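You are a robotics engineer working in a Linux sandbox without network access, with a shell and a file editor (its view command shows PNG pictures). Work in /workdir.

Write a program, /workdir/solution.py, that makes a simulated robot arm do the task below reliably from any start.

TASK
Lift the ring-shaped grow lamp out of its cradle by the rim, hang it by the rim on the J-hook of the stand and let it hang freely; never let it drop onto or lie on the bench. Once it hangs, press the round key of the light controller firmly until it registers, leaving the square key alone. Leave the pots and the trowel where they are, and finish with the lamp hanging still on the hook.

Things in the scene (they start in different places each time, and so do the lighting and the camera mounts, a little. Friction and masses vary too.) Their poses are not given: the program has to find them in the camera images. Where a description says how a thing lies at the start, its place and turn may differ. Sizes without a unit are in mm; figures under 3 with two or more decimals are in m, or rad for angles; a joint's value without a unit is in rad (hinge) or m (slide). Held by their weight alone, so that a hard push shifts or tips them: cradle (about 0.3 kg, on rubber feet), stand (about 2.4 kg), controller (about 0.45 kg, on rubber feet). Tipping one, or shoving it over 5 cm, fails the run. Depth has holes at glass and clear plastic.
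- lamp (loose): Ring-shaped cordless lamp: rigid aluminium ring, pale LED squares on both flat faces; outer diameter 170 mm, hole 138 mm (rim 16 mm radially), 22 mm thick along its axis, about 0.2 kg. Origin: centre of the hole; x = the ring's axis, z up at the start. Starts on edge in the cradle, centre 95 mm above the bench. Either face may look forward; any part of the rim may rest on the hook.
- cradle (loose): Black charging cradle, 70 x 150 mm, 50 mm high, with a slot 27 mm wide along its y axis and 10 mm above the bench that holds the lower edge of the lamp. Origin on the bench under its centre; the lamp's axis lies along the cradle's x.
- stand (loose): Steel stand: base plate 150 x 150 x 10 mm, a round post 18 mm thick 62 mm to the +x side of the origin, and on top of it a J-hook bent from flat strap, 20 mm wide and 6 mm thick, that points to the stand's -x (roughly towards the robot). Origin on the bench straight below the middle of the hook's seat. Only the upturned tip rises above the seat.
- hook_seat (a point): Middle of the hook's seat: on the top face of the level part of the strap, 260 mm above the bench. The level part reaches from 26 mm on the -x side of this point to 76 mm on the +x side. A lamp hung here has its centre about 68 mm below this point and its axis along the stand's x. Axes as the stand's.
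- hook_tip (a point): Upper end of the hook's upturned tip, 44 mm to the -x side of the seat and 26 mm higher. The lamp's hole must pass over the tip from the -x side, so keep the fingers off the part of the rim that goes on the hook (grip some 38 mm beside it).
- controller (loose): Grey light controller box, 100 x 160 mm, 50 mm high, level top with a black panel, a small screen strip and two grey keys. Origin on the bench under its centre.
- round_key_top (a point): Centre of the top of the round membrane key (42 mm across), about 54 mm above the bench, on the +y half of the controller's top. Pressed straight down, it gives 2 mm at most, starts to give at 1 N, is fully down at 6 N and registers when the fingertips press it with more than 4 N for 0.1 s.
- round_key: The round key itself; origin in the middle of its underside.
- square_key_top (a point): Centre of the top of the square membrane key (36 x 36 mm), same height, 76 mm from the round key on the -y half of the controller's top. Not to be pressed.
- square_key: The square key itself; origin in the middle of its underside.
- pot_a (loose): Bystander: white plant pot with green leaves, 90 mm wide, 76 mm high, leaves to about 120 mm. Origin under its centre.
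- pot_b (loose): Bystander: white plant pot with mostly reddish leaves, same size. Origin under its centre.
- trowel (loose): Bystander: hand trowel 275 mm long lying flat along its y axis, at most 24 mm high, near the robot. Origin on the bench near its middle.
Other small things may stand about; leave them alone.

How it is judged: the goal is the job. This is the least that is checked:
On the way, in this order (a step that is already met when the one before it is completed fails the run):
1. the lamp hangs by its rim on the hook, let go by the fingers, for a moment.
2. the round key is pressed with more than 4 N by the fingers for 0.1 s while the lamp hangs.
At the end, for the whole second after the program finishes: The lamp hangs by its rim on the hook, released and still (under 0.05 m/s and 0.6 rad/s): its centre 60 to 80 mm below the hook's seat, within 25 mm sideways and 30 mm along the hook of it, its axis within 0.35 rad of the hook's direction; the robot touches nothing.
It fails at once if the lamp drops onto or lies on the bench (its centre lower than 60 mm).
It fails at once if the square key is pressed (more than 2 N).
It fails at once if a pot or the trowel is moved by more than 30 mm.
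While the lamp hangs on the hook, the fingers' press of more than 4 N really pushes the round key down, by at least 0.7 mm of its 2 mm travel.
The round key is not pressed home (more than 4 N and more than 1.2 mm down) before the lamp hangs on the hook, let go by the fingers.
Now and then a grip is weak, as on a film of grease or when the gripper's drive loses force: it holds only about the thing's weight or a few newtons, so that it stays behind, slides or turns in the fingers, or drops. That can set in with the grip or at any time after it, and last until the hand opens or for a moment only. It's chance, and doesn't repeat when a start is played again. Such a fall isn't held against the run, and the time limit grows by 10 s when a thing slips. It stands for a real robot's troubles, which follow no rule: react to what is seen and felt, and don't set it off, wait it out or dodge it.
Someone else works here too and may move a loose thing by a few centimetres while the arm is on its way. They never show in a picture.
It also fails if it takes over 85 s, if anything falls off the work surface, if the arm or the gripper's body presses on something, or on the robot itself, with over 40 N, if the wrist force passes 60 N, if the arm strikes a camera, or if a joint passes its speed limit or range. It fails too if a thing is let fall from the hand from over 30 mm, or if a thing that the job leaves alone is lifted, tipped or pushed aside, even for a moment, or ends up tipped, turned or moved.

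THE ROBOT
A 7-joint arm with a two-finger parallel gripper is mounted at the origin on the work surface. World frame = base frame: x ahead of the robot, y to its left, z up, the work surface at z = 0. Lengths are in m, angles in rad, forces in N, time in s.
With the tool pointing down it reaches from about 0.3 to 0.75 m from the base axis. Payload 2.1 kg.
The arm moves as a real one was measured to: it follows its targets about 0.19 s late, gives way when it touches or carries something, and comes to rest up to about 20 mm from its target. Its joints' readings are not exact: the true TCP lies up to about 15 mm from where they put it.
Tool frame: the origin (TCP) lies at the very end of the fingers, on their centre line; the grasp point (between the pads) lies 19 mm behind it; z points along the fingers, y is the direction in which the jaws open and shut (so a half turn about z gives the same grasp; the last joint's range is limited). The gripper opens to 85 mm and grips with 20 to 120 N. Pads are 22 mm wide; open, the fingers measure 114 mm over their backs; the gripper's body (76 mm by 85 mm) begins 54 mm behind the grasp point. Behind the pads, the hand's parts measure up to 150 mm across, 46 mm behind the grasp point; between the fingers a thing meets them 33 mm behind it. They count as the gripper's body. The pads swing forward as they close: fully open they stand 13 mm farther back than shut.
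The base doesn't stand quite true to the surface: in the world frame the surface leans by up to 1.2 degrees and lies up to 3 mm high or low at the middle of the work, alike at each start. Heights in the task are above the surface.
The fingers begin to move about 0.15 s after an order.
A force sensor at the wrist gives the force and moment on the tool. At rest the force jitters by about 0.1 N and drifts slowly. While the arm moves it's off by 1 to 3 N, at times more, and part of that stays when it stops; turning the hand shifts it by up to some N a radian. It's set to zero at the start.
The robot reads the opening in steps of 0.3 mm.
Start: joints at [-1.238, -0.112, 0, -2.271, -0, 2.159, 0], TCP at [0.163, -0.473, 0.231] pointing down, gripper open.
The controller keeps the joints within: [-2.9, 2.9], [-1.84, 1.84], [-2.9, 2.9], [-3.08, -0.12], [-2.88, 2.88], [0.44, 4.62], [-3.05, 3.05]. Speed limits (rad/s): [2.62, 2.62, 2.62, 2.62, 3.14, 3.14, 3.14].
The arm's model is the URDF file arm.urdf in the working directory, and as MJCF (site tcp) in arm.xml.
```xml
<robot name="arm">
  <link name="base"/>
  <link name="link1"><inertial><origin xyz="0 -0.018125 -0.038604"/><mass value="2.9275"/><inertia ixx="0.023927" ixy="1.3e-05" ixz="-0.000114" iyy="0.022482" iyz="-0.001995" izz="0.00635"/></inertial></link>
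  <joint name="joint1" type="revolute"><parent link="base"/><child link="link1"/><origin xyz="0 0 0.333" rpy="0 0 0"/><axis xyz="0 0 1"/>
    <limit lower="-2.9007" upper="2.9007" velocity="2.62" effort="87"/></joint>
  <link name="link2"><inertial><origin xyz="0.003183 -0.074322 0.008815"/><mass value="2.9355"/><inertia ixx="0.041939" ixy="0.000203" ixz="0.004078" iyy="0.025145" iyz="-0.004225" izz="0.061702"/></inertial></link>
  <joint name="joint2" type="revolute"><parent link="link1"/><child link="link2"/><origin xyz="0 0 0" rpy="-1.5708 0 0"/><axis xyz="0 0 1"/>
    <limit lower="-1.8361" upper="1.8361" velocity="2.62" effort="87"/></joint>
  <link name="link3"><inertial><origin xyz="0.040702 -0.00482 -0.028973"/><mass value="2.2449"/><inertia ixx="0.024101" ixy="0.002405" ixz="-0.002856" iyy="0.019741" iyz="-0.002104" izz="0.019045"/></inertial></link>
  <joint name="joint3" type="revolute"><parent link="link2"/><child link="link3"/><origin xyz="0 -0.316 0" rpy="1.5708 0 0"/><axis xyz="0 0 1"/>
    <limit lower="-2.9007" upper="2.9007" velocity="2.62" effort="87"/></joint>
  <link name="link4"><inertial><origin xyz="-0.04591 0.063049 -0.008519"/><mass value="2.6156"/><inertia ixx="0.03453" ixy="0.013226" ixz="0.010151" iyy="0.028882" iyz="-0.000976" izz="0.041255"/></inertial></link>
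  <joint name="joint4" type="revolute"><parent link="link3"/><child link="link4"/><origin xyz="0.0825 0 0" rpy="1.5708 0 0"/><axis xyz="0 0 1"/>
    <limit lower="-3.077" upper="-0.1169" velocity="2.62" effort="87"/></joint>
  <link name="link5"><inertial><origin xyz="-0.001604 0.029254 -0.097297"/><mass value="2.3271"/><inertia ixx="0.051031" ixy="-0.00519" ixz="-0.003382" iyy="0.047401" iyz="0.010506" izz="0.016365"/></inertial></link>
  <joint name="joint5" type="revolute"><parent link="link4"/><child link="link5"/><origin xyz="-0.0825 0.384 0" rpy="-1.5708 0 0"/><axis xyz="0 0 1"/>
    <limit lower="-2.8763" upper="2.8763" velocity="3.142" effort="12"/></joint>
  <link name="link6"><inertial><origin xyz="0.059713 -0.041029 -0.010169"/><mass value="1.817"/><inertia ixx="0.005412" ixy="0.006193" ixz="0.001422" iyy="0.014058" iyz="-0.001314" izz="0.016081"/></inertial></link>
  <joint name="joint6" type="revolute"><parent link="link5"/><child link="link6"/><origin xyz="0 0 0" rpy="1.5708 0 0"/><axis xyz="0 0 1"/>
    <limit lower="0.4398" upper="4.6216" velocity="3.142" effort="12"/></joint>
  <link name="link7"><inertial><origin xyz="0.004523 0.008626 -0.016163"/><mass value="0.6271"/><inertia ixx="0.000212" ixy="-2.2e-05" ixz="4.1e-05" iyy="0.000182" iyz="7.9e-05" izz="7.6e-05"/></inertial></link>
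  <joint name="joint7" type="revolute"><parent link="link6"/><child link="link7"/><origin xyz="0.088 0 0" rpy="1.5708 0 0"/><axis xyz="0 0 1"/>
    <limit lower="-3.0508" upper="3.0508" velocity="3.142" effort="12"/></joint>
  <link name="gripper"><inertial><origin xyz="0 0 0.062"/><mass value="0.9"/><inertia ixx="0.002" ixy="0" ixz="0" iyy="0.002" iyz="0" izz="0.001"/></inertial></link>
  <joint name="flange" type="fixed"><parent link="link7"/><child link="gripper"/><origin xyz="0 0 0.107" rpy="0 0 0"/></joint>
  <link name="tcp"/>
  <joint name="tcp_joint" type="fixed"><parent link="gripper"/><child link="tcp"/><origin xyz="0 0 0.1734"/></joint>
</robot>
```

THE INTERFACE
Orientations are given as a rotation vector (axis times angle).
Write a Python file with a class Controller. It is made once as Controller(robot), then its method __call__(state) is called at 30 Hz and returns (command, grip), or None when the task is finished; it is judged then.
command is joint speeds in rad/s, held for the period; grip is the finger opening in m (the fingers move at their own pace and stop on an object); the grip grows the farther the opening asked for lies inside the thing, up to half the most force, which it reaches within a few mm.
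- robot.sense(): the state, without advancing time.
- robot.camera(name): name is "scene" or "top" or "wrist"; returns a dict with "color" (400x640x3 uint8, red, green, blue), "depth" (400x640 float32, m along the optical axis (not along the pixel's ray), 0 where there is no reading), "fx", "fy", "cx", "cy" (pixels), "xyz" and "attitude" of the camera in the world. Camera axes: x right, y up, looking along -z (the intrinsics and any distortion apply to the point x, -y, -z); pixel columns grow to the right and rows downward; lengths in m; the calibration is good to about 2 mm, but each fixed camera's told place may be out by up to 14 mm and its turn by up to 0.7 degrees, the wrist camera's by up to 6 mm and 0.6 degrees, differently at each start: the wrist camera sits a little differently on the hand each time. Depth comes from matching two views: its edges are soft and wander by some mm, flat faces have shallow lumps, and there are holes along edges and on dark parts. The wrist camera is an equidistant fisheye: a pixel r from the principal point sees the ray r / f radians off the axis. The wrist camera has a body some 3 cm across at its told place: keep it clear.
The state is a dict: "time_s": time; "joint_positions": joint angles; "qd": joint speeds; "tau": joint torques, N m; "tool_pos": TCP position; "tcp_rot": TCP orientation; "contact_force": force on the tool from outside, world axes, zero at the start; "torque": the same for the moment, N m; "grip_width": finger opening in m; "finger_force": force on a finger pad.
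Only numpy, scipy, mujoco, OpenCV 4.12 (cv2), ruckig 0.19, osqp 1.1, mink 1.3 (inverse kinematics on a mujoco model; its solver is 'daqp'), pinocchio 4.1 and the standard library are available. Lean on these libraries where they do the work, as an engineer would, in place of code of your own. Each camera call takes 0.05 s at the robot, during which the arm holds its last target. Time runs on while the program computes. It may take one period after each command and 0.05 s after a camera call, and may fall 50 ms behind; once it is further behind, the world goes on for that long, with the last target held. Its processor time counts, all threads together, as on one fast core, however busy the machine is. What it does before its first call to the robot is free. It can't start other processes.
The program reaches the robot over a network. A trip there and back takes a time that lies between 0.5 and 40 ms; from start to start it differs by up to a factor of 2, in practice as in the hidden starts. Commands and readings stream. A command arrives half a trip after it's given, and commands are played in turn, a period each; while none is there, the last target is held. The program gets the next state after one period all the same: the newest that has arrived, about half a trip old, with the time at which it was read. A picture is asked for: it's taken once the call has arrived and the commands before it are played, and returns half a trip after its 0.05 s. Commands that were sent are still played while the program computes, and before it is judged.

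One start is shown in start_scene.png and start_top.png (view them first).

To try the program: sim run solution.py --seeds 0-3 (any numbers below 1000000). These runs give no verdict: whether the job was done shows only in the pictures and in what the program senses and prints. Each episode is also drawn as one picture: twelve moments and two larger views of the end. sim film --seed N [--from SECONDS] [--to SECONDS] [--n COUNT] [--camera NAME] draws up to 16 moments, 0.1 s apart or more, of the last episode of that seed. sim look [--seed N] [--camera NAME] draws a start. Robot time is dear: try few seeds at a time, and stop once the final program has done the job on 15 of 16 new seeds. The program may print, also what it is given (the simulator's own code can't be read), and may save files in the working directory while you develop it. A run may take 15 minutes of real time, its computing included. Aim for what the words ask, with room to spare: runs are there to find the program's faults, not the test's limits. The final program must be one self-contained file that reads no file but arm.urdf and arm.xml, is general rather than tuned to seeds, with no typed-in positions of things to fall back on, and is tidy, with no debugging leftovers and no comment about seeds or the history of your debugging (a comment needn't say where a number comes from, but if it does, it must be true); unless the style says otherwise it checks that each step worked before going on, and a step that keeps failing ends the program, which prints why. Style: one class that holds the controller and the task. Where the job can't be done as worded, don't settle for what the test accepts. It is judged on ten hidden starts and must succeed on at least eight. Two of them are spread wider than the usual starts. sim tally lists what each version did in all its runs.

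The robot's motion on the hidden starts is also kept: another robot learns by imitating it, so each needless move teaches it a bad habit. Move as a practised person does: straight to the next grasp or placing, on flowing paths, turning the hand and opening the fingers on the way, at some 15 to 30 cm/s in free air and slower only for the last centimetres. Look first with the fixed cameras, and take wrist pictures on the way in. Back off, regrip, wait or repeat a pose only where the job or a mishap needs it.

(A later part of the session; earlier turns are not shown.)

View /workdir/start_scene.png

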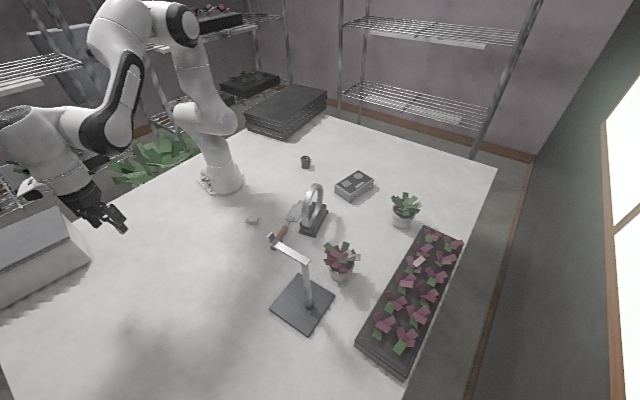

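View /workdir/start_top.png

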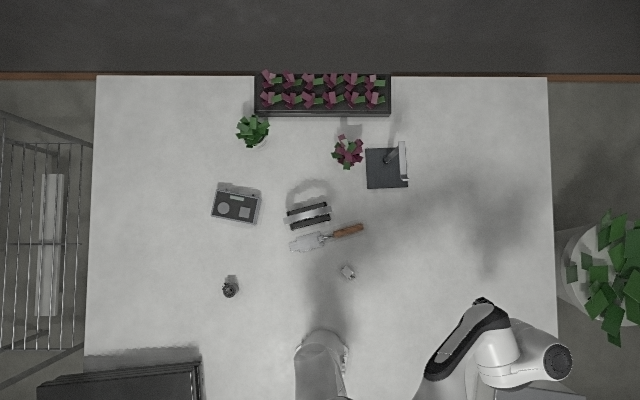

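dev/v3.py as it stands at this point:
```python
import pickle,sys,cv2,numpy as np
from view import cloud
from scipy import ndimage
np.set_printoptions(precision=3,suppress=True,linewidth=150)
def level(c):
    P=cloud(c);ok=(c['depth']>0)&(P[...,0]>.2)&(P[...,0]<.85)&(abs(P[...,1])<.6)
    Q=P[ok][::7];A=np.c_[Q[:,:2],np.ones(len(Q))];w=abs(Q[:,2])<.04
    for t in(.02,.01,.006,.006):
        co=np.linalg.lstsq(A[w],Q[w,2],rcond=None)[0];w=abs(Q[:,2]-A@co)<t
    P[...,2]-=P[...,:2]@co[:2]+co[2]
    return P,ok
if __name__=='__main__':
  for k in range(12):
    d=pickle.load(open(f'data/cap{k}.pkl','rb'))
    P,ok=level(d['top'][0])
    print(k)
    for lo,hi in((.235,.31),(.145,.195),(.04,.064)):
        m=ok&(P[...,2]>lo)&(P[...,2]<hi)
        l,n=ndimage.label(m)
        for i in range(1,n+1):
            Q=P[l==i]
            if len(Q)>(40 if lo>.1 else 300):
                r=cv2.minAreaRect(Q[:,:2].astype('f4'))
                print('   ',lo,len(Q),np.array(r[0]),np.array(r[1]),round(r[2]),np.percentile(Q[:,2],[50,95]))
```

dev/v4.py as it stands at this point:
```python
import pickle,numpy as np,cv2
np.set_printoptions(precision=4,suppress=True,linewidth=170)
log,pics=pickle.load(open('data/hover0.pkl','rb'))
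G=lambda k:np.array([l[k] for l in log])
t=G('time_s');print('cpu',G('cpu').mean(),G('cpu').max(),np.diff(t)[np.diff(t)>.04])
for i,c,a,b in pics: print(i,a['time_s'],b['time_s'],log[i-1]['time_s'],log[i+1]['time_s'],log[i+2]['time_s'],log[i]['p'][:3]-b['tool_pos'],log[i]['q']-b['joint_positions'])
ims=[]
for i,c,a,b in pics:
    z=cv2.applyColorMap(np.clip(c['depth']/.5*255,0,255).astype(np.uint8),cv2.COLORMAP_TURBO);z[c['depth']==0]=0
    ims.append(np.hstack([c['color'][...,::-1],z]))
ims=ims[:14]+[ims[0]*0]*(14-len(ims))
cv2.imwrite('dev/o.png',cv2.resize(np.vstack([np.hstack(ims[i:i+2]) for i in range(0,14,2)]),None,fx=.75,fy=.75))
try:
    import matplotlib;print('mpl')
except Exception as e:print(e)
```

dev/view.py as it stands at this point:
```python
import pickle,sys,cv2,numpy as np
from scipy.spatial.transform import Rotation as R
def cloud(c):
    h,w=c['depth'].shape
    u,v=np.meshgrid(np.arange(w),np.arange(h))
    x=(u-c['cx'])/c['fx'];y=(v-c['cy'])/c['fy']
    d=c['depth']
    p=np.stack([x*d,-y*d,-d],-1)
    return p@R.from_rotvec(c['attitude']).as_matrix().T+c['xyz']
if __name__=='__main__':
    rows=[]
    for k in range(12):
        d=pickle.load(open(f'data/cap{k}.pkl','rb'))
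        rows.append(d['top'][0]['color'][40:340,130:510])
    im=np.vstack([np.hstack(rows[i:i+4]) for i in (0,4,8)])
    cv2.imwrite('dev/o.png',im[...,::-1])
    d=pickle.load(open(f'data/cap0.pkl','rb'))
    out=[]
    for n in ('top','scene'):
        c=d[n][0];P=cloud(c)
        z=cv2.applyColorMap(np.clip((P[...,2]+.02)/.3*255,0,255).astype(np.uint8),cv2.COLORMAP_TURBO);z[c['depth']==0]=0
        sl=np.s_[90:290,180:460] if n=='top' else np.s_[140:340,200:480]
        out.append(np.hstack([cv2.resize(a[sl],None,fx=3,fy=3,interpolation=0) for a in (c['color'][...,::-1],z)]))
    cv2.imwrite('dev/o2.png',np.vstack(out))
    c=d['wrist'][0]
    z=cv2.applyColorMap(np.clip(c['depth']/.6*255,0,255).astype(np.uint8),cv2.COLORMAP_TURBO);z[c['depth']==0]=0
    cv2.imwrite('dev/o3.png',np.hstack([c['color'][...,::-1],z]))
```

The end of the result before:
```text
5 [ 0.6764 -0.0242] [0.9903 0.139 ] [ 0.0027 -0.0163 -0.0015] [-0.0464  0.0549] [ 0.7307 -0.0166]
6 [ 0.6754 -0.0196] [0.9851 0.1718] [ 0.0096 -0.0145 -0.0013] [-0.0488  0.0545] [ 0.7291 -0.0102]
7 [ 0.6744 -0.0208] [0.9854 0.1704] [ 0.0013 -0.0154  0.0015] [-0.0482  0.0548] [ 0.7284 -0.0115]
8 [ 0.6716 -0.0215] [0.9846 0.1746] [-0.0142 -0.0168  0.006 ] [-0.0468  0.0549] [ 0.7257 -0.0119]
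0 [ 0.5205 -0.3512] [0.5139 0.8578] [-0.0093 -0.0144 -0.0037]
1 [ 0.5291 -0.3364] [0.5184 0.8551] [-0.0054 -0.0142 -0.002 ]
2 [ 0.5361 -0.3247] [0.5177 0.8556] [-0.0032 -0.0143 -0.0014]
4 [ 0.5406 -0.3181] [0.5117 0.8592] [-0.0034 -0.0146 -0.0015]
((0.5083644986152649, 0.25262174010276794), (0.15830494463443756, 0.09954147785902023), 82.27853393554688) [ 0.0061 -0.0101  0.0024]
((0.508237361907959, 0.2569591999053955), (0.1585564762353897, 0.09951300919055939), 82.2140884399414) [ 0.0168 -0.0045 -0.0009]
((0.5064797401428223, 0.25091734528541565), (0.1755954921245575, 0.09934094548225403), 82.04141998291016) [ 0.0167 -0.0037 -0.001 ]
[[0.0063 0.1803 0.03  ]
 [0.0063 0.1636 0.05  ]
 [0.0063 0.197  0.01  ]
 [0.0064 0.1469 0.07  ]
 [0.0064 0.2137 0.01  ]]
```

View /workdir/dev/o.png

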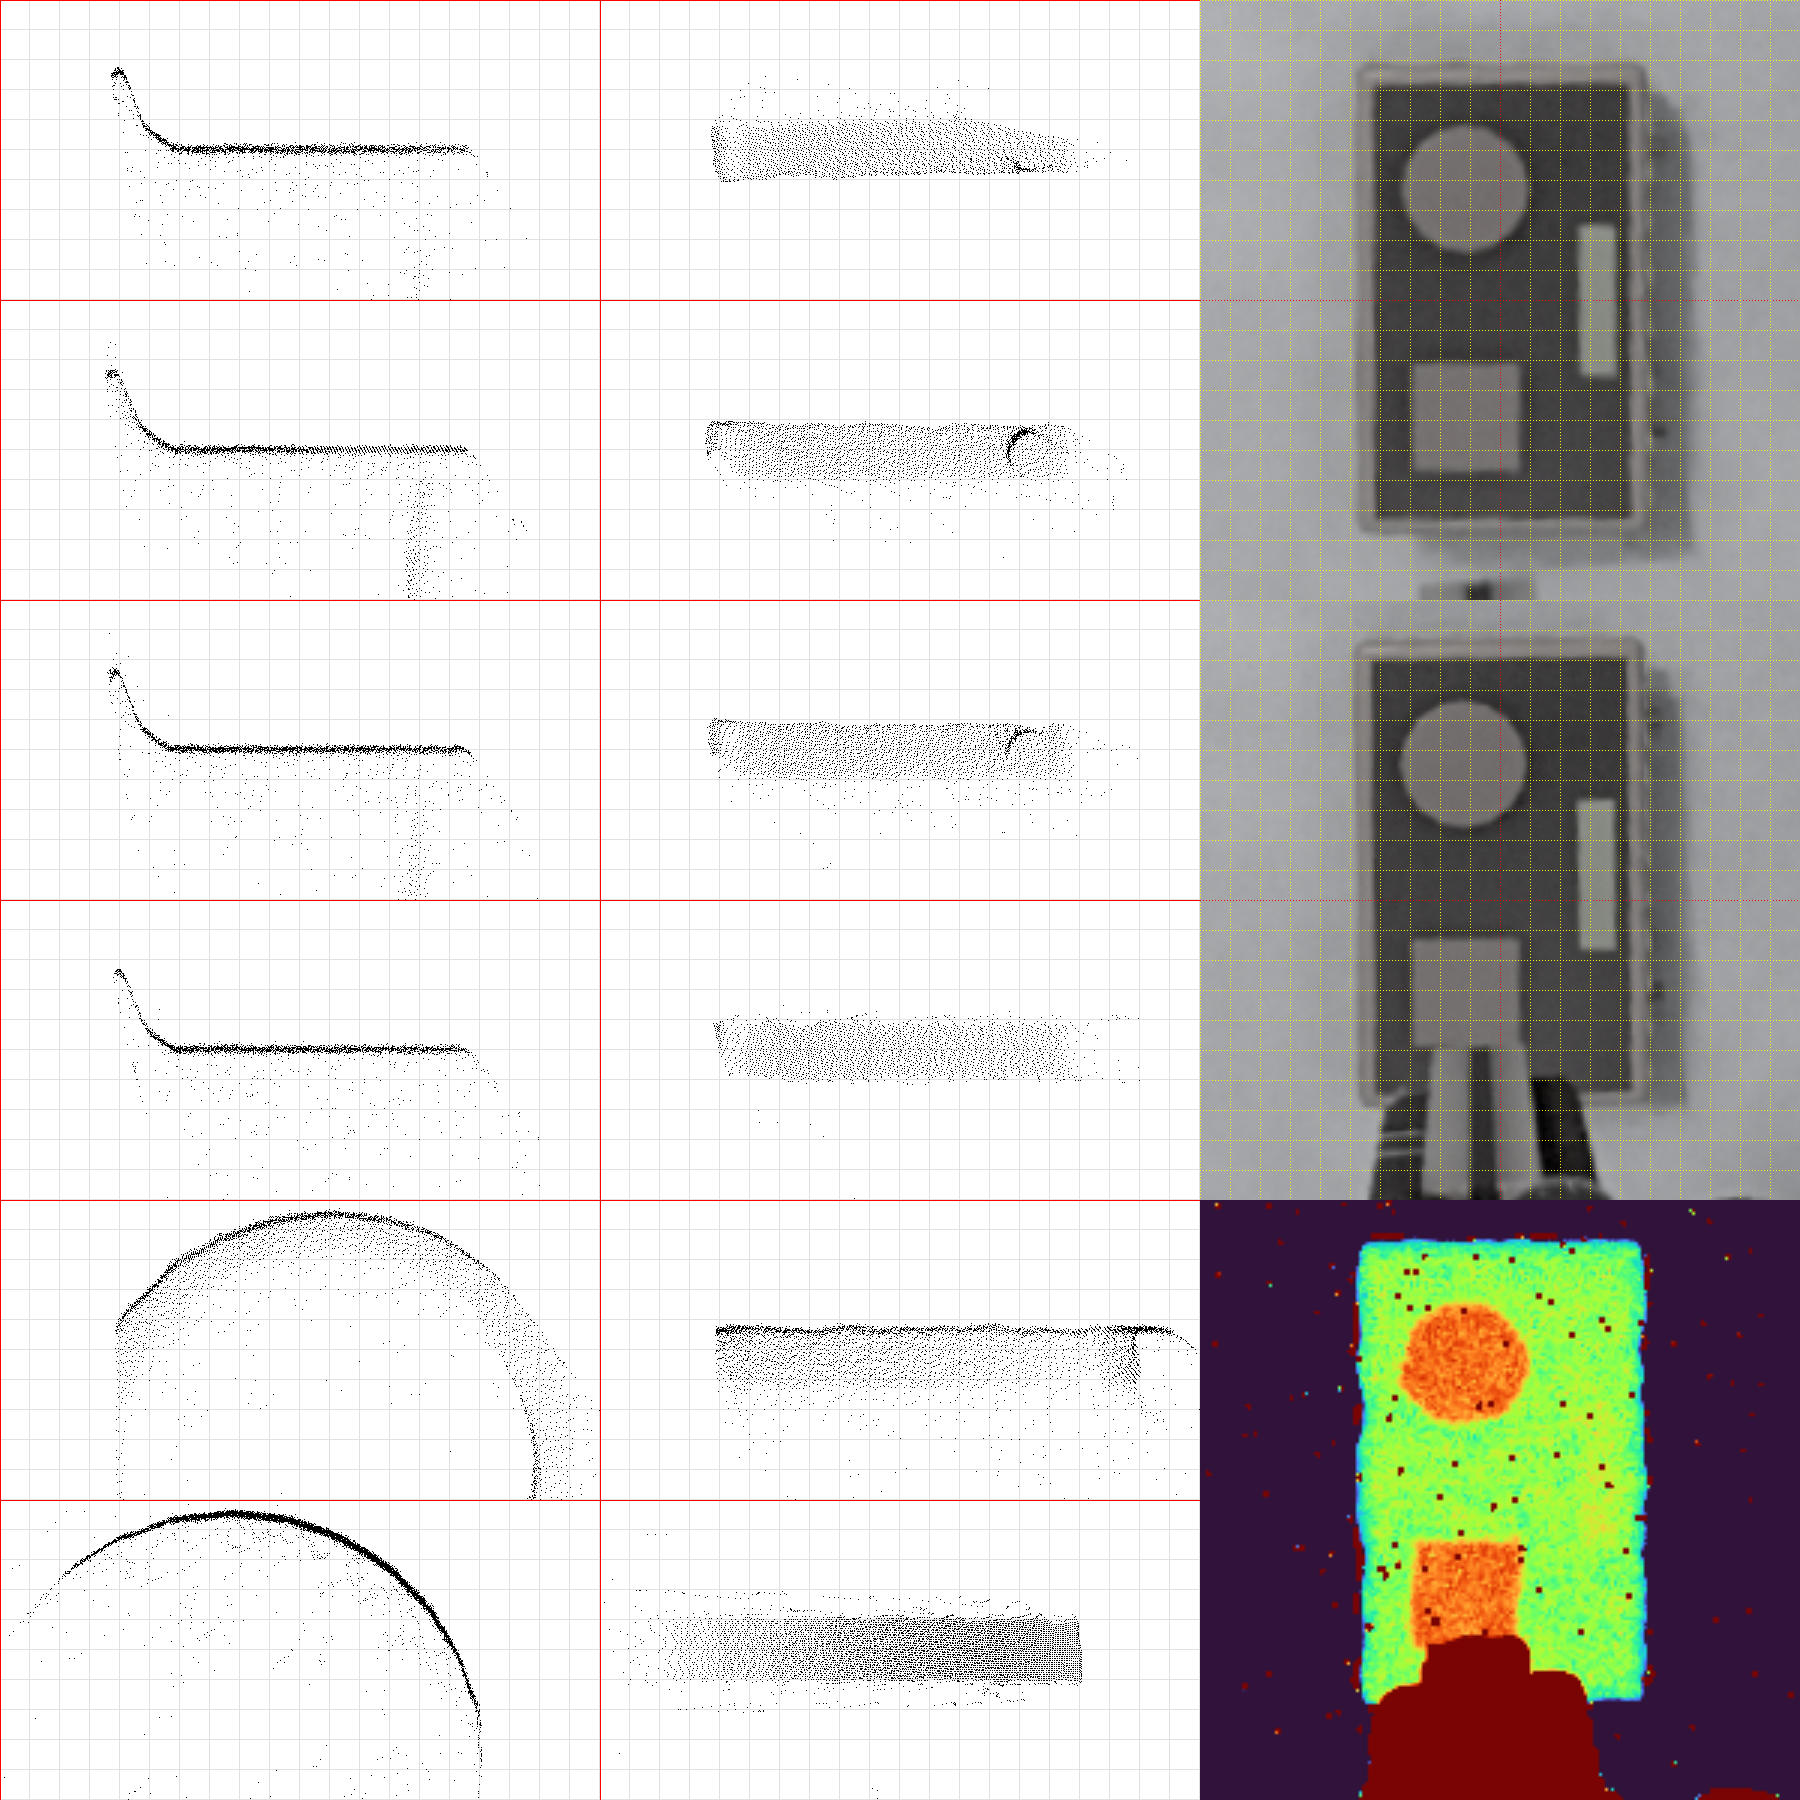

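```bash
cd /workdir; cat > solution.py <<'E'
"""Hang the ring lamp on the stand's hook, then press the controller's round key.

The top camera gives a first place for each thing; wrist pictures taken on the way in refine it.
The lamp is pinched at its top, so that it hangs below the fingers even in a weak grip, and is
rolled about its axis while it goes over the hook, which brings the fingers beside the strap.

Poses are 4x4 matrices in the world frame, lengths are in m. The task is a generator that yields
once per control period.
"""
from collections import deque
from types import SimpleNamespace

import cv2
import mink
import mujoco
import numpy as np
import ruckig
from scipy.optimize import least_squares
from scipy.spatial import cKDTree
from scipy.spatial.transform import Rotation

# Things. The lamp's frame has x along its axis and z towards the part of the rim to be gripped.
RIM_RADIUS, RIM_HALF_WIDTH, LAMP_HALF_THICKNESS = 0.077, 0.008, 0.011
SEAT_HEIGHT, HANG_DEPTH = 0.260, 0.068
HOOK_FRONT, HOOK_BACK, POST_X = -0.043, 0.076, 0.062
KEY_HEIGHT, KEY_RADIUS, KEY_X, KEY_Y = 0.054, 0.021, -0.012, 0.038
PAD_HALF_WIDTH, FULL_OPENING = 0.011, 0.085
# Spheres (x, y, z, radius) in the tool frame: fingers, knuckles, body, camera, flange.
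HAND = np.array([[0, 0.03, -0.025, 0.028], [0, -0.03, -0.025, 0.028],
                 [0, 0.04, -0.075, 0.032], [0, -0.04, -0.075, 0.032], [0, 0, -0.12, 0.048],
                 [-0.071, 0, -0.143, 0.028], [0, 0, -0.19, 0.055], [0, 0, -0.27, 0.06]])

# Motion.
DT = 1 / 30
LAG = 0.2                      # by which the arm trails its reference, s
TRIM_GAIN = 2.5                # of the integrator that removes sag and friction errors, 1/s
FAST, NEAR, CREEP = 0.27, 0.14, 0.03
BLEND = 0.5                    # the next leg starts this long before the present one would end, s
LOOK_PERIOD = 0.5
MARGIN = 0.04                  # kept between the hand or lamp and things that it passes
BUMP_FORCE, SEAT_FORCE, KEY_FORCE = 10.0, 3.0, 7.0
ATTEMPTS = 4
DOWN = np.diag([1.0, -1.0, -1.0])


def unit(v):
    return v / np.linalg.norm(v)


def shift(x=0.0, y=0.0, z=0.0):
    pose = np.eye(4)
    pose[:3, 3] = x, y, z
    return pose


def turn(x=0.0, y=0.0, z=0.0):
    pose = np.eye(4)
    pose[:3, :3] = Rotation.from_rotvec([x, y, z]).as_matrix()
    return pose


def frame(origin, x, z):
    """The pose at origin with the given z axis and its x axis as near to x as can be."""
    z = unit(z)
    y = unit(np.cross(z, x))
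    pose = shift(*origin)
    pose[:3, :3] = np.column_stack([np.cross(y, z), y, z])
    return pose


def ring_frame(centre, axis, towards):
    return frame(centre, axis, towards - axis * (towards @ axis))


def apply(pose, points):
    return points @ pose[:3, :3].T + pose[:3, 3]


def local(pose, points):
    return (points - pose[:3, 3]) @ pose[:3, :3]


def apart(a, b):
    return np.linalg.norm(a[:3, 3] - b[:3, 3])


def to_coords(pose):
    """Position, tilt from straight down (two numbers) and yaw, within half a turn of the arm's."""
    rot = pose[:3, :3] @ DOWN
    tilt = np.cross([0, 0, 1], rot[:, 2])
    tilt /= np.sinc(np.arccos(np.clip(rot[2, 2], -1, 1)) / np.pi)
    x = Rotation.from_rotvec(-tilt).apply(rot[:, 0])
    azimuth = np.arctan2(pose[1, 3], pose[0, 3])
    yaw = azimuth + (np.arctan2(x[1], x[0]) - azimuth + np.pi) % (2 * np.pi) - np.pi
    return np.r_[pose[:3, 3], tilt[:2], yaw]


def to_rotation(coords):
    tilt = Rotation.from_rotvec(coords[..., [3, 4, 5]] * [1, 1, 0])
    return (tilt * Rotation.from_rotvec(coords[..., 5:] * [0, 0, 1])).as_matrix() @ DOWN


def ring_points(count):
    angle = np.linspace(0, 2 * np.pi, count, endpoint=False)
    return RIM_RADIUS * np.column_stack([0 * angle, np.sin(angle), np.cos(angle)])


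def ring_distance(points, centre, axis):
    """Signed distance of points from the lamp's surface, and their offset along its axis."""
    offset = points - centre
    along = offset @ axis
    radius = np.sqrt(np.maximum((offset ** 2).sum(-1) - along ** 2, 0))
    a, b = abs(radius - RIM_RADIUS) - RIM_HALF_WIDTH, abs(along) - LAMP_HALF_THICKNESS
    return np.hypot(np.maximum(a, 0), np.maximum(b, 0)) + np.minimum(np.maximum(a, b), 0), along


def thin(points, count):
    return points[::max(1, len(points) // count)]


def fit_ring(points, guess, reach, noise):
    """Fit the lamp to the points within reach of the guess: its pose and the share of it seen."""
    pose = guess
    for gate in (reach, 3 * noise):
        near = thin(points[ring_distance(points, pose[:3, 3], pose[:3, 0])[0] < gate], 250)
        if len(near) < 30:
            return guess, 0.0

        def placed(p, pose=pose):
            return pose[:3, 3] + p[:3], unit(pose[:3, 0] + pose[:3, 1:3] @ p[3:] / RIM_RADIUS)

        def residual(p, near=near):
            distance, along = ring_distance(near, *placed(p))
            return np.r_[distance, 0.08 * along, 0.1 * p]

        fit = least_squares(residual, np.zeros(5), loss='soft_l1', f_scale=noise, x_scale=0.01,
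                            ftol=1e-3, max_nfev=10)
        pose = ring_frame(*placed(fit.x), guess[:3, 2])
    on_rim = abs(ring_distance(points, pose[:3, 3], pose[:3, 0])[0]) < 2 * noise
    if on_rim.sum() < 0.6 * len(near):
        return guess, 0.0
    rim = local(pose, points[on_rim])
    sectors = np.histogram(np.arctan2(rim[:, 1], rim[:, 2]), 24, (-np.pi, np.pi))[0]
    return pose, np.mean(sectors > 3)


def blobs(view, mask, least):
    """The points of each connected patch of the mask, the largest first."""
    _, labels, stats, _ = cv2.connectedComponentsWithStats((mask & view.valid).astype(np.uint8))
    areas = stats[1:, cv2.CC_STAT_AREA]
    return [view.points[labels == i + 1] for i in np.argsort(-areas)[:6] if areas[i] >= least]


def outline(points):
    """Centre, long direction, length and width of the rectangle round points seen from above."""
    centre, size, angle = cv2.minAreaRect(points[:, :2].astype(np.float32))
    angle = np.radians(angle + 90 * (size[1] > size[0]))
    return np.array(centre), np.array([np.cos(angle), np.sin(angle), 0]), max(size), min(size)


class Controller:
    def __init__(self, robot):
        cv2.setNumThreads(1)
        self.robot = robot
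        model = mujoco.MjModel.from_xml_path('arm.xml')
        self.arm, self.trial_arm = mink.Configuration(model), mink.Configuration(model)
        self.tcp_task = mink.FrameTask('tcp', 'site', 1.0, 0.2, lm_damping=0.01)
        self.elbow_task = mink.PostureTask(model, cost=[0, 0, 0.02, 0, 0, 0, 0])
        self.elbow_task.set_target(np.zeros(7))
        self.joint_range = model.jnt_range.copy()
        self.range_limit = mink.ConfigurationLimit(model, min_distance_from_limits=0.08)
        self.speed_limit = mink.VelocityLimit(model, {f'joint{i}': 1.7 for i in range(1, 8)})
        self.planner, self.motion = ruckig.Ruckig(6), ruckig.InputParameter(6)
        self.trajectory = ruckig.Trajectory(6)
        self.motion.max_acceleration = [0.6] * 3 + [2.0, 2.0, 3.0]
        self.motion.max_jerk = [4.0] * 3 + [14.0, 14.0, 20.0]
        self.remaining = 0.0           # until the reference reaches its goal, s
        self.pace = 1                  # periods by which the reference advances in this one
        self.trim = np.zeros(7)
        self.trimming = True
        self.history = deque(maxlen=20)
        self.forces = deque(maxlen=8)
        self.grip = FULL_OPENING
        self.rays = {}
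        self.mount = None              # pose of the tool in the wrist camera's told frame
        self.mount_error = np.zeros(3)
        self.looked = -np.inf
        self.hook = self.lamp = self.key = None
        self.hold = None               # pose of the tool in the lamp's frame
        self.lying = self.carrying = self.hung = False
        self.steps = self.task()

    def __call__(self, state):
        self.state = state
        self.now = state['time_s']
        self.tool = shift(*state['tool_pos']) @ turn(*state['tcp_rot'])
        self.forces.append(np.array(state['contact_force']))
        try:
            next(self.steps)
        except StopIteration:
            print('Done: the lamp hangs still on the hook and the round key was pressed.')
            return None
        except RuntimeError as reason:
            print(f'Stopped: {reason}.')
            return None
        return self.joint_speeds(), self.grip

    # ------------------------------------------------------------------ the task

    def task(self):
        self.arm.update(np.array(self.state['joint_positions']))
        self.target = self.arm.q.copy()
        self.motion.current_position = to_coords(self.tool)
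        self.aim(self.tool, FAST)
        self.survey()
        for _ in range(ATTEMPTS):
            if (yield from self.pick_lamp()):
                yield from self.hang_lamp()
            if not self.hung:
                yield from self.find_lamp_again()
            if self.hung:
                break
        else:
            raise RuntimeError('the lamp could not be hung on the hook')
        for _ in range(ATTEMPTS):
            if (yield from self.press_key()):
                break
        else:
            raise RuntimeError('the round key could not be pressed')
        yield from self.confirm_lamp()

    def pick_lamp(self):
        """Grip the lamp and lift it clear; whether it is still in the fingers."""
        self.choose_hold()
        self.grip = 0.05 if self.lying else FULL_OPENING

        def grasp():
            return self.lamp @ self.hold

        def above():
            return grasp() @ shift(z=-0.09)

        yield from self.transit(above, self.see_lamp)
        if not (yield from self.approach(grasp, above, self.see_lamp, blend=0.1)):
            print('The way to the lamp was blocked.')
            return False
        self.grip = 0.0
        yield from self.wait(1.5, lambda: self.state['grip_width'] < 0.03)
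        self.trimming = False
        yield from self.wait(0.4, lambda: self.state['finger_force'] > 25)
        self.trimming = True
        if self.hand_empty() or self.state['grip_width'] > 0.028:
            print('The fingers did not close on the rim.')
            return False
        self.carrying = True
        lifted = shift(*(0.24 if self.lying else 0.14) * self.up) @ grasp()
        yield from self.go(lambda: lifted, 0.2, until=self.hand_empty, blend=BLEND)
        return self.still_held()

    def hang_lamp(self):
        """Carry the lamp to the hook, seat it and let go; sets self.hung if it stays there."""
        roll = self.choose_roll()

        def at(x, rise, angle):
            return self.hook @ shift(x, 0, rise - HANG_DEPTH) @ turn(x=angle) @ self.hold

        def front():
            return at(-0.11, 0.06, roll if self.lying else 0.0)

        def see_both(view):
            self.see_held_lamp(view)
            self.see_hook(view)

        yield from self.transit(front, see_both)
        for _ in range(ATTEMPTS):
            if not self.still_held():
                return
            if (yield from self.approach(lambda: at(0, 0.052, roll), front, self.see_hook, BLEND)):
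                break
            yield from self.go(front, NEAR, look=see_both, until=self.hand_empty)
        else:
            raise RuntimeError('the lamp did not go over the hook')
        for _ in range(ATTEMPTS):
            bumped = self.felt(BUMP_FORCE / 2)
            if not (yield from self.go(lambda: at(0, 0.008, roll), 0.1, until=bumped, blend=0.2)):
                yield from self.touch(lambda: at(0, -0.015, roll), SEAT_FORCE)
            if not self.still_held():
                return
            view = self.picture('wrist')
            self.see_held_lamp(view)
            self.see_hook(view)
            if self.on_seat(view.tool @ np.linalg.inv(self.hold), 0.012, 0.005):
                break
            print('The lamp is not on the seat; placing it again.')
            self.trimming = True
            raised = shift(*0.03 * self.up) @ self.tool
            yield from self.go(lambda: raised, NEAR, blend=0.2)
            roll = self.choose_roll()
            yield from self.go(lambda: at(0, 0.052, roll), NEAR, blend=0.2)
        else:
            raise RuntimeError('the lamp could not be seated on the hook')
        self.lamp = view.tool @ np.linalg.inv(self.hold)
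        yield from self.let_go(0.055, self.see_hanging_lamp)

    def let_go(self, opening, look=None):
        """Open the fingers and draw them back off the rim."""
        self.grip, self.carrying = opening, False
        yield from self.wait(1.0, lambda: self.state['grip_width'] > 0.032)
        self.trimming = True
        back = self.tool @ shift(z=-0.085)
        self.looked = self.now
        yield from self.go(lambda: back, 0.2, blend=BLEND * 0.6)
        if look:
            yield from self.glance(look)

    def find_lamp_again(self):
        raise RuntimeError('lost')

    def press_key(self):
        """Press the round key with the shut fingers and rise again; whether it went home."""
        yaw = self.choose_press_yaw()

        def over(height):
            return frame(apply(self.key, np.array([0, 0, height])), yaw, -self.key[:3, 2])

        self.grip = 0.0
        self.key_seen = False
        yield from self.transit(lambda: over(0.11), self.see_key)
        clear = yield from self.approach(lambda: over(0.008), lambda: over(0.11), self.see_key, 0.2)
        pressed = False
        if clear and self.key_seen:
            rest = np.mean(self.forces, axis=0)
            if (yield from self.touch(lambda: over(-0.03), KEY_FORCE, rest)):
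                pressed = yield from self.hold_press(rest)
                pressed &= np.linalg.norm(local(self.key, self.tool[:3, 3])) < 0.012
        risen = over(0.08)
        yield from self.go(lambda: risen, 0.2)
        self.trimming = True
        return pressed

    def hold_press(self, rest):
        """Keep the key down for a quarter of a second, leaning on if the force falls short."""
        firm = 0
        for _ in range(60):
            force = (self.forces[-1] - rest) @ self.up
            firm = firm + 1 if force > KEY_FORCE else 0
            if firm * DT > 0.25:
                return True
            if force < KEY_FORCE + 1:
                self.motion.target_position = self.motion.target_position - np.r_[0.0004 * self.up, 0, 0, 0]
            yield
        return False

    def confirm_lamp(self):
        yield

    # ------------------------------------------------------------------ checks

    def hand_empty(self):
        return self.state['grip_width'] < 0.01

    def still_held(self):
        if self.hand_empty():
            print('The lamp slipped out of the fingers.')
            self.carrying = False
        return self.carrying

    def on_seat(self, lamp, sideways, high):
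        x, y, z = local(self.hook, lamp[:3, 3])
        return (abs(x) < 0.025 and abs(y) < sideways and abs(z + HANG_DEPTH) < high
                and abs(lamp[:3, 0] @ self.hook[:3, 0]) > np.cos(0.3))

    def felt(self, force):
        """A test for a push of this size that is not there now, or for losing the lamp."""
        rest = np.mean(self.forces, axis=0)
        return lambda: (np.linalg.norm((self.forces[-1] + self.forces[-2]) / 2 - rest) > force
                        or self.carrying and self.hand_empty())

    # ------------------------------------------------------------------ choices

    def choose_hold(self):
        """Choose how to grip the lamp so that both picking and hanging suit the arm."""
        if self.lamp[:3, 0] @ self.hook[:3, 0] < 0:
            self.lamp = self.lamp @ turn(z=np.pi)
        holds = [frame([0, 0, RIM_RADIUS - 0.022], [0, side, 0], [0, 0, -1]) for side in (1, -1)]
        hanging = self.hook @ shift(z=0.05 - HANG_DEPTH)

        def cost(hold):
            poses = [self.lamp @ hold, hanging @ hold]
            return min(self.effort(poses + [hanging @ turn(x=roll) @ hold]) for roll in (0.65, -0.65))

        self.hold = min(holds, key=cost)

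    def choose_roll(self):
        """The roll about the lamp's axis that puts the fingers beside the hook."""
        hanging = self.hook @ shift(z=0.05 - HANG_DEPTH)

        def cost(roll):
            pose = hanging @ turn(x=roll) @ self.hold
            hook_hidden = local(pose, self.hook[:3, 3] + 0.05 * self.up)[0] > 0
            return self.effort([hanging @ self.hold, pose]) + 0.5 * hook_hidden - pose[:3, 2] @ -self.up

        return min((0.65, -0.65), key=cost)

    def choose_press_yaw(self):
        """The direction of the tool's x axis that needs the least turn and leaves room."""
        things = self.obstacles()
        start = self.motion.current_position[5]

        def cost(direction):
            coords = to_coords(frame(self.key[:3, 3], direction, -self.up))
            path = coords + np.outer([0, 0.05, 0.1], [0, 0, 1, 0, 0, 0])
            wrist_turn = abs(coords[5] - np.arctan2(coords[1], coords[0]))
            return (abs(coords[5] - start) + 10 * max(0, wrist_turn - 2.5)
                    + 50 * max(0, MARGIN - self.room(path, things).min()))

        angles = start + np.linspace(-np.pi, np.pi, 16, endpoint=False)
        return min((np.array([np.cos(a), np.sin(a), 0]) for a in angles), key=cost)

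    def effort(self, poses):
        """Joint travel through the poses, plus penalties for missing them or nearing a limit."""
        arm = self.trial_arm
        arm.update(self.arm.q)
        coords, cost = np.array(self.motion.current_position), 0.0
        for pose in poses:
            start, goal = arm.q.copy(), to_coords(pose)
            for share in (0.2, 0.4, 0.6, 0.8, 1, 1, 1):
                self.reach(arm, coords + share * (goal - coords), 1.0)
            coords = goal
            spare = np.minimum(arm.q - self.joint_range[:, 0], self.joint_range[:, 1] - arm.q)
            cost += (np.linalg.norm((arm.q - start) * [1, 1, 1, 1, 1, 1, 0.5])
                     + 100 * np.linalg.norm(self.tcp_task.compute_error(arm))
                     + 10 * np.maximum(0.3 - spare, 0).sum() + 5 * max(0, arm.q[3] + 1.0))
        return cost

    def obstacles(self):
        """A search tree of points on the stand, the hanging lamp and the taller things about."""
        post = np.linspace([POST_X, 0, -SEAT_HEIGHT], [POST_X, 0, -0.01], 14)
        strap = np.linspace([-0.03, 0, 0], [HOOK_BACK, 0, 0], 7)
        parts = [post, strap, [[HOOK_FRONT, 0, 0.02]]]
        if self.hung:
            parts.append(ring_points(24) - [0, 0, HANG_DEPTH])
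        return cKDTree(np.vstack([apply(self.hook, np.vstack(parts)), self.clutter]))

    def room(self, path, things):
        """The gap between the things and the hand, with its load, at each point of the path."""
        spheres = HAND
        if self.carrying:
            rim = local(self.hold, ring_points(14))
            spheres = np.vstack([HAND, np.column_stack([rim, np.full(len(rim), 0.016)])])
        centres = np.einsum('nij,sj->nsi', to_rotation(path), spheres[:, :3]) + path[:, None, :3]
        distance = things.query(centres, distance_upper_bound=0.15)[0]
        return (np.minimum(distance, 0.15) - spheres[:, 3] - 0.01).min(axis=1)

    def detour(self, goal):
        """The via point of the shortest clear way to the goal, or None if the straight one is."""
        things = self.obstacles()
        start, end = np.array(self.motion.current_position), to_coords(goal)
        start += 0.2 * np.array(self.motion.current_velocity)
        wanted = min(MARGIN, self.room(np.array([start, end]), things).min() - 0.005)
        if self.room(np.linspace(start, end, 24), things).min() > wanted:
            return None
        back = -self.hook[:3, 0]
        vias = [start + share * (end - start) + np.r_[size * way, 0, 0, 0]
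                for share in (0.15, 0.4, 0.6, 0.85) for size in (0.04, 0.08, 0.13, 0.19)
                for way in (self.up, back, unit(self.up + back))]
        vias.sort(key=lambda via: np.linalg.norm((via - start)[:3]) + np.linalg.norm((end - via)[:3]))
        gaps = []
        for via in vias:
            path = np.vstack([np.linspace(start, via, 10), np.linspace(via, end, 10)])
            gaps.append(self.room(path, things).min())
            if gaps[-1] > wanted:
                break
        via = vias[np.argmax(gaps)]
        pose = shift(*via[:3])
        pose[:3, :3] = to_rotation(via)
        return pose

    # ------------------------------------------------------------------ moves

    def transit(self, goal, look):
        """Cross free air to the goal, round the stand if need be, looking when it comes near."""
        def lost():
            return self.carrying and self.hand_empty()

        via = self.detour(goal())
        if via is not None:
            yield from self.go(lambda: via, FAST, until=lost, blend=BLEND)
        yield from self.go(goal, FAST, look=look, until=lost, blend=BLEND)

    def approach(self, goal, standoff, look, blend):
        """Close in on the goal, by way of the standoff again if it jumps; False after a bump."""
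        for _ in range(ATTEMPTS):
            first, bumped = goal(), self.felt(BUMP_FORCE)
            cut_short = yield from self.go(goal, NEAR, look=look, blend=blend,
                                           until=lambda: bumped() or apart(goal(), first) > 0.02)
            if not cut_short or bumped():
                return not cut_short
            yield from self.go(standoff, NEAR, look=look, blend=0.3)
        return False

    def touch(self, goal, force, rest=None):
        """Creep down towards the goal until something pushes back; whether something did."""
        rest = np.mean(self.forces, axis=0) if rest is None else rest
        self.trimming = False
        touched = yield from self.go(
            goal, CREEP, until=lambda: ((self.forces[-1] + self.forces[-2]) / 2 - rest) @ self.up > force)
        self.halt()
        return touched

    def go(self, goal, speed, look=None, until=None, blend=0.0):
        """Head for goal(), which looking may change; True if until() cut the move short."""
        while True:
            self.aim(goal(), speed)
            if look and self.remaining < 1.7 and self.now - self.looked > LOOK_PERIOD:
                yield from self.glance(look)
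                self.aim(goal(), speed)
            if until and until():
                return True
            if self.remaining <= blend:
                return False
            yield

    def glance(self, look):
        """Take a wrist picture. The target is held meanwhile, so run ahead before and after."""
        self.pace = 2
        yield
        look(self.picture('wrist'))
        self.looked, self.pace = self.now, 2

    def wait(self, seconds, until=None):
        end = self.now + seconds
        while self.now < end and not (until and until()):
            yield

    def aim(self, pose, speed):
        goal = to_coords(pose)
        way = abs(goal - self.motion.current_position)[:3] + 1e-6
        self.motion.target_position = goal
        self.motion.max_velocity = [speed * unit(way).max()] * 3 + [0.8, 0.8, 1.3]
        self.planner.calculate(self.motion, self.trajectory)
        self.remaining = self.trajectory.duration

    def halt(self):
        self.motion.current_velocity = self.motion.current_acceleration = [0.0] * 6
        self.motion.target_position = self.motion.current_position

    def reach(self, arm, coords, seconds):
        rotation = mink.SO3.from_matrix(to_rotation(coords))
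        self.tcp_task.set_target(mink.SE3.from_rotation_and_translation(rotation, coords[:3]))
        speeds = mink.solve_ik(arm, [self.tcp_task, self.elbow_task], seconds, 'daqp', damping=1e-4,
                               limits=[self.range_limit, self.speed_limit])
        arm.integrate_inplace(speeds, seconds)

    def joint_speeds(self):
        """Advance the reference and return the speeds that take the arm's target to it."""
        motion, step = self.motion, self.pace * DT
        self.planner.calculate(motion, self.trajectory)
        motion.current_position, motion.current_velocity, motion.current_acceleration = \
            self.trajectory.at_time(min(step, self.trajectory.duration))
        self.history.append(np.r_[self.now, self.arm.q])
        for _ in range(2):
            self.reach(self.arm, np.array(motion.current_position), step / 2)
        if self.trimming:
            past = np.array(self.history).T
            due = [np.interp(self.now - LAG, past[0], joint) for joint in past[1:]]
            error = np.array(due) - self.state['joint_positions']
            self.trim = np.clip(self.trim + TRIM_GAIN * DT * error, -0.06, 0.06)
        speeds = np.clip((self.arm.q + self.trim - self.target) / DT, -2.4, 2.4)
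        self.target += speeds * DT
        self.pace = 1
        return speeds

    # ------------------------------------------------------------------ seeing

    def picture(self, name):
        """A picture as a grid of world points, with their heights above the bench."""
        shot = self.robot.camera(name)
        wrist = name == 'wrist'
        step = 2 if wrist else 1
        depth = shot['depth']
        if name not in self.rays:
            row, column = np.mgrid[:depth.shape[0]:step, :depth.shape[1]:step]
            x, y = (column - shot['cx']) / shot['fx'], (shot['cy'] - row) / shot['fy']
            angle = np.hypot(x, y) + 1e-9
            stretch = np.tan(angle) / angle if wrist else 1.0
            self.rays[name] = np.dstack([x * stretch, y * stretch, -np.ones_like(x)])
        valid = depth > 0
        camera = shift(*shot['xyz']) @ turn(*shot['attitude'])
        view = SimpleNamespace(shot=shot, wrist=wrist, noise=0.0015 if wrist else 0.003)
        if wrist:
            kernel = np.ones((3, 3), np.uint8)
            jump = cv2.dilate(depth, kernel) - cv2.erode(np.where(valid, depth, np.float32(9)), kernel)
            valid &= jump < 0.04 * depth
            if self.mount is None:
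                self.mount = np.linalg.inv(camera) @ self.tool
            view.tool = camera @ self.mount
            camera[:3, 3] -= view.tool[:3, :3] @ self.mount_error
        view.camera, view.valid = camera, valid[::step, ::step]
        view.points = apply(camera, self.rays[name] * depth[::step, ::step, None])
        sample = view.points[::4, ::4][view.valid[::4, ::4]]
        sample = sample[(abs(sample[:, 0] - 0.48) < 0.35) & (abs(sample[:, 1]) < 0.65)]
        terms = np.column_stack([sample[:, :2], np.ones(len(sample))])
        view.bench = np.zeros(3)
        for gate in (0.035, 0.015, 4 * view.noise, 2 * view.noise):
            flat = abs(sample[:, 2] - terms @ view.bench) < gate
            if flat.sum() > 50:
                view.bench = np.linalg.lstsq(terms[flat], sample[flat, 2], rcond=None)[0]
        view.up = unit(np.r_[-view.bench[:2], 1])
        view.height = view.points @ np.r_[-view.bench[:2], 1] - view.bench[2]
        return view

    @staticmethod
    def without_hand(view):
        """The valid pixels of a wrist picture that do not show the gripper."""
        x, y, z = np.moveaxis(local(view.tool, view.points), -1, 0)
        return view.valid & ~((abs(x) < 0.022 - 0.15 * z) & (abs(y) < 0.085) & (z < 0.006))

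    def survey(self):
        """Find the things from the top camera, and the wrist camera's place from the pads."""
        view = self.picture('wrist')
        points = local(view.tool, view.points[view.valid])
        points = points[(abs(points[:, 0]) < 0.025) & (abs(points[:, 2] + 0.032) < 0.014)]
        pads = [points[abs(points[:, 1] - side * FULL_OPENING / 2) < 0.009] for side in (1, -1)]
        if min(map(len, pads)) > 20:
            self.mount_error[0] = np.mean([np.percentile(p[:, 0], 5) for p in pads]) + PAD_HALF_WIDTH
            self.mount_error[1] = np.mean([np.median(p[:, 1]) for p in pads])
        for name in ('top', 'top', 'scene'):
            view = self.picture(name)
            x, y = view.points[..., 0], view.points[..., 1]
            view.valid &= (x > 0.24) & (np.hypot(x, y) < 0.88) & (np.hypot(x - self.tool[0, 3], y - self.tool[1, 3]) > 0.1)
            self.up = view.up
            if self.hook is None:
                self.see_hook(view)
            if self.lamp is None:
                self.see_lamp(view)
            if self.key is None:
                self.see_key(view)
            missing = [thing for thing in ('hook', 'lamp', 'key') if getattr(self, thing) is None]
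            if not missing:
                break
        else:
            raise RuntimeError(f"the fixed cameras do not show the {' or the '.join(missing)}")
        tall = view.points[view.valid & (view.height > 0.07) & (view.height < 0.2)]
        for thing, size in ((self.lamp, 0.11), (self.hook, 0.09)):
            tall = tall[np.linalg.norm(tall[:, :2] - thing[:2, 3], axis=1) > size]
        self.clutter = np.unique(np.round(tall / 0.015), axis=0) * 0.015

    def see_lamp(self, view):
        """Place the lamp that stands on edge, starting from the arc of its top."""
        valid = self.without_hand(view) if view.wrist else view.valid
        points = view.points[valid & (view.height > 0.06) & (view.height < 0.2)]
        for arc in blobs(view, valid & (abs(view.height - 0.168) < 0.026), 60):
            centre, along, length, width = outline(arc)
            if not (0.08 < length < 0.18 and width < 0.05):
                continue
            centre = np.r_[centre, np.percentile(arc[:, 2], 90) - RIM_RADIUS - RIM_HALF_WIDTH]
            axis = unit(np.cross(along, view.up))
            if self.lamp is not None and axis @ self.lamp[:3, 0] < 0:
                axis = -axis
            near = points[np.linalg.norm(points - centre, axis=1) < 0.12]
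            lamp, share = fit_ring(near, ring_frame(centre, axis, view.up), 0.015, view.noise)
            if share > 0.2:
                self.lamp, self.up = ring_frame(lamp[:3, 3], lamp[:3, 0], view.up), view.up
                return

    def see_held_lamp(self, view):
        """Measure how the lamp sits in the fingers."""
        points = local(view.tool, view.points[self.without_hand(view)])
        lamp = np.linalg.inv(self.hold)
        points = points[(abs(local(lamp, points)[:, 0]) < 0.02) & (np.linalg.norm(points, axis=1) < 0.19)]
        pinch = apply(lamp, np.array([0, 0, RIM_RADIUS]))
        for angle in (0, 0.3, -0.3, 0.6, -0.6):
            guess = lamp @ shift(z=RIM_RADIUS) @ turn(x=angle) @ shift(z=-RIM_RADIUS)
            found, share = fit_ring(points, guess, 0.015, view.noise)
            if share > 0.12:
                self.hold = np.linalg.inv(ring_frame(found[:3, 3], lamp[:3, 0], pinch - found[:3, 3]))
                return

    def see_hanging_lamp(self, view):
        valid = self.without_hand(view) if view.wrist else view.valid
        points = view.points[valid]
        points = points[np.linalg.norm(points - self.lamp[:3, 3], axis=1) < 0.13]
        lamp, share = fit_ring(points, self.lamp, 0.012, view.noise)
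        self.hung = share > 0.12 and self.on_seat(lamp, 0.025, 0.012)

    def see_hook(self, view):
        """Place the hook's seat from a view that shows the strap from end to end."""
        mask = abs(view.height - SEAT_HEIGHT - 0.012) < 0.018 + view.noise
        if view.wrist:
            mask &= self.without_hand(view)
            mask &= np.linalg.norm(view.points - self.hook[:3, 3], axis=-1) < 0.15
            if self.carrying:
                lamp = view.tool @ np.linalg.inv(self.hold)
                mask[mask] = abs(local(lamp, view.points[mask])[:, 0]) > LAMP_HALF_THICKNESS + 0.005
        patches = blobs(view, mask, 25)
        if view.wrist and patches:
            patches = [np.vstack(patches), patches[0]]
        for strap in patches:
            centre, along, length, width = outline(strap)
            if abs(length - (HOOK_BACK - HOOK_FRONT)) > 0.005 + 4 * view.noise or width > 0.022 + 5 * view.noise:
                continue
            if along[:2] @ (unit(centre) + [1, 0]) < 0:
                along = -along
            pose = frame(np.r_[centre, strap[0, 2]], along, view.up)
            x, y, z = local(pose, strap).T
            level = x > -0.025
            slope, middle = np.polyfit(x, y, 1)
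            seat = [(x.min() + x.max() - HOOK_FRONT - HOOK_BACK) / 2, 0, np.median(z[level])]
            self.hook = pose @ shift(y=middle) @ turn(z=slope) @ shift(*seat)
            self.up = view.up
            return

    def see_key(self, view):
        """Place the round key by matching the panel's pattern on a box of the controller's size."""
        mask = abs(view.height - KEY_HEIGHT + 0.002) < 0.003 + 2 * view.noise
        if view.wrist:
            mask &= np.linalg.norm(view.points - self.key[:3, 3], axis=-1) < 0.22
        cell = 0.002
        y, x = np.mgrid[-36:37, -21:22] * cell
        pattern = ((np.hypot(x - KEY_X, y - KEY_Y) < KEY_RADIUS)
                   | (np.maximum(abs(x - KEY_X), abs(y + KEY_Y)) < 0.018)
                   | ((abs(x - 0.033) < 0.006) & (abs(y) < 0.025))).astype(np.float32)
        y, x = np.mgrid[-56:57, -36:37] * cell
        grid = np.dstack([x, y, 0 * x])
        shot = view.shot
        grey = cv2.cvtColor(shot['color'], cv2.COLOR_RGB2GRAY).astype(np.float32)
        best = 0.55
        for top in blobs(view, mask, 300):
            centre, along, length, width = outline(top)
            if not (0.12 < length < 0.19 and 0.085 < width < 0.125):
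                continue
            origin = np.r_[centre, view.bench @ np.r_[centre, 1] + KEY_HEIGHT]
            for side in (1, -1):
                pose = frame(origin, side * np.cross(along, view.up), view.up)
                u, v, w = np.moveaxis(local(view.camera, apply(pose, grid)), -1, 0)
                off_axis = np.hypot(u, v) + 1e-9
                scale = np.arctan2(off_axis, -w) / off_axis if view.wrist else -1 / w
                panel = cv2.remap(grey, np.float32(shot['cx'] + shot['fx'] * u * scale),
                                  np.float32(shot['cy'] - shot['fy'] * v * scale), cv2.INTER_LINEAR)
                _, score, _, (column, row) = cv2.minMaxLoc(cv2.matchTemplate(panel, pattern, cv2.TM_CCOEFF_NORMED))
                if score > best:
                    best, self.key_seen, self.up = score, view.wrist, view.up
                    self.key = pose @ shift((column - 15) * cell + KEY_X, (row - 20) * cell + KEY_Y)
E
cat > dev/off.py <<'E'
import sys,pickle,time,numpy as np
sys.path.insert(0,'.')
import solution as S
np.set_printoptions(precision=4,suppress=True,linewidth=170)
def fmt(T): return '%s %4.0f'%(T[:3,3],np.degrees(np.arctan2(T[1,0],T[0,0])))
class Rb:
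    def __init__(s,d): s.d=d
    def camera(s,n): return s.d[n][0]
if __name__=='__main__':
  for k in range(12):
    d=pickle.load(open(f'data/cap{k}.pkl','rb'));c=S.Controller(Rb(d));t=time.process_time();r=c(d['state'])
    print(k,'%.3f'%(time.process_time()-t),c.mount_error[:2],fmt(c.lamp),fmt(c.hook),fmt(c.key),len(c.clutter),c.hold[1,0],c.choose_roll())
  log,pics=pickle.load(open('data/hover0.pkl','rb'))
  d=pickle.load(open(f'data/cap0.pkl','rb'));c=S.Controller(Rb(d));c(d['state'])
  for i,p in enumerate(pics):
    d['wrist']=[p[1]];t=time.process_time();v=c.picture('wrist');t1=time.process_time()
    n='lamp' if i<5 else 'hook' if i<9 else 'key'
    getattr(c,'see_'+n)(v);print(i,n,fmt(getattr(c,n)),getattr(c,n)[2,0].round(3),'%.3f %.3f'%(t1-t,time.process_time()-t1))
E
python dev/off.py
```

```text
0 0.113 [ 0.0027 -0.0017] [ 0.5378 -0.3189  0.0931]  -29 [ 0.6602 -0.0031  0.2609]   10 [0.4983 0.3111 0.0602]   -6 253 -1.0 0.65
1 0.109 [0.0015 0.0042] [0.6044 0.1108 0.0881]   11 [ 0.5474 -0.265   0.2452]   -4 [0.5179 0.4148 0.0534]  -19 261 -1.0 0.65
2 0.118 [-0.0045 -0.001 ] [ 0.3936 -0.3094  0.081 ]   -8 [0.5375 0.4225 0.2525]  -23 [ 0.5109 -0.0544  0.0431]  -14 256 -1.0 0.65
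3 0.109 [ 0.0038 -0.0005] [0.5389 0.2785 0.1055]  -24 [0.6474 0.1106 0.2698]  -24 [ 0.5849 -0.2369  0.0609]    6 249 1.0 0.65
4 0.111 [-0.0008  0.0001] [ 0.5957 -0.0645  0.0972]   11 [ 0.5838 -0.3236  0.2621]  -18 [0.5109 0.2516 0.0588]    7 261 -1.0 0.65
5 0.109 [-0.0018  0.0003] [0.5585 0.2572 0.0811]  -18 [ 0.6641 -0.1228  0.2413]  -18 [ 0.5169 -0.3508  0.0352]  -22 246 1.0 -0.65
6 0.113 [-0.0003  0.0021] [ 0.4849 -0.3597  0.0846]  -43 [0.6717 0.0357 0.256 ]   16 [0.6194 0.3146 0.0528]  -29 253 1.0 -0.65
7 0.084 [-0.0003 -0.002 ] [ 0.3724 -0.4115  0.083 ]   22 [0.6711 0.1135 0.2536]   21 [0.494  0.279  0.0488]  -27 239 -1.0 0.65
8 0.088 [-0.0005 -0.0015] [ 0.5483 -0.248   0.0954]   -6 [0.6112 0.2656 0.2595]   -9 [0.4999 0.0784 0.0556]   35 260 -1.0 0.65
9 0.091 [0.0007 0.0024] [0.498  0.4164 0.1001]   38 [ 0.4738 -0.2712  0.2586]   -6 [0.5162 0.1263 0.0587]   10 265 1.0 -0.65
10 0.106 [ 0.0042 -0.0011] [0.4458 0.2337 0.092 ]  -22 [ 0.5458 -0.2122  0.2522]  -18 [0.4395 0.0112 0.0505]  -14 284 1.0 -0.65
11 0.097 [0.0031 0.0039] [ 0.4285 -0.3581  0.0842]  -42 [ 0.6702 -0.0772  0.2533]   17 [0.5219 0.3616 0.0573]   13 270 1.0 -0.65
0 lamp [ 0.5272 -0.3427  0.0917]  -31 -0.001 0.005 0.012
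1 lamp [ 0.5269 -0.3394  0.0952]  -31 -0.0 0.005 0.010
2 lamp [ 0.5281 -0.3381  0.097 ]  -31 0.017 0.005 0.012
3 lamp [ 0.5277 -0.3375  0.097 ]  -30 0.003 0.005 0.012
4 lamp [ 0.5285 -0.3358  0.097 ]  -31 0.006 0.005 0.010
5 hook [ 0.6573 -0.0239  0.261 ]    9 -0.0 0.005 0.005
6 hook [ 0.655  -0.0196  0.2655]    9 0.007 0.004 0.005
7 hook [ 0.652  -0.0212  0.2634]    9 -0.001 0.005 0.005
8 hook [ 0.652  -0.0212  0.2634]    9 -0.001 0.005 0.005
9 key [0.4989 0.2943 0.0571]   -7 0.007 0.005 0.008
10 key [0.5    0.299  0.0603]   -8 0.017 0.006 0.008
11 key [0.4997 0.2994 0.0602]   -7 0.017 0.005 0.007
12 key [0.4999 0.3011 0.0603]   -8 0.017 0.005 0.007
13 key [0.4999 0.3011 0.0603]   -8 0.017 0.005 0.008
```

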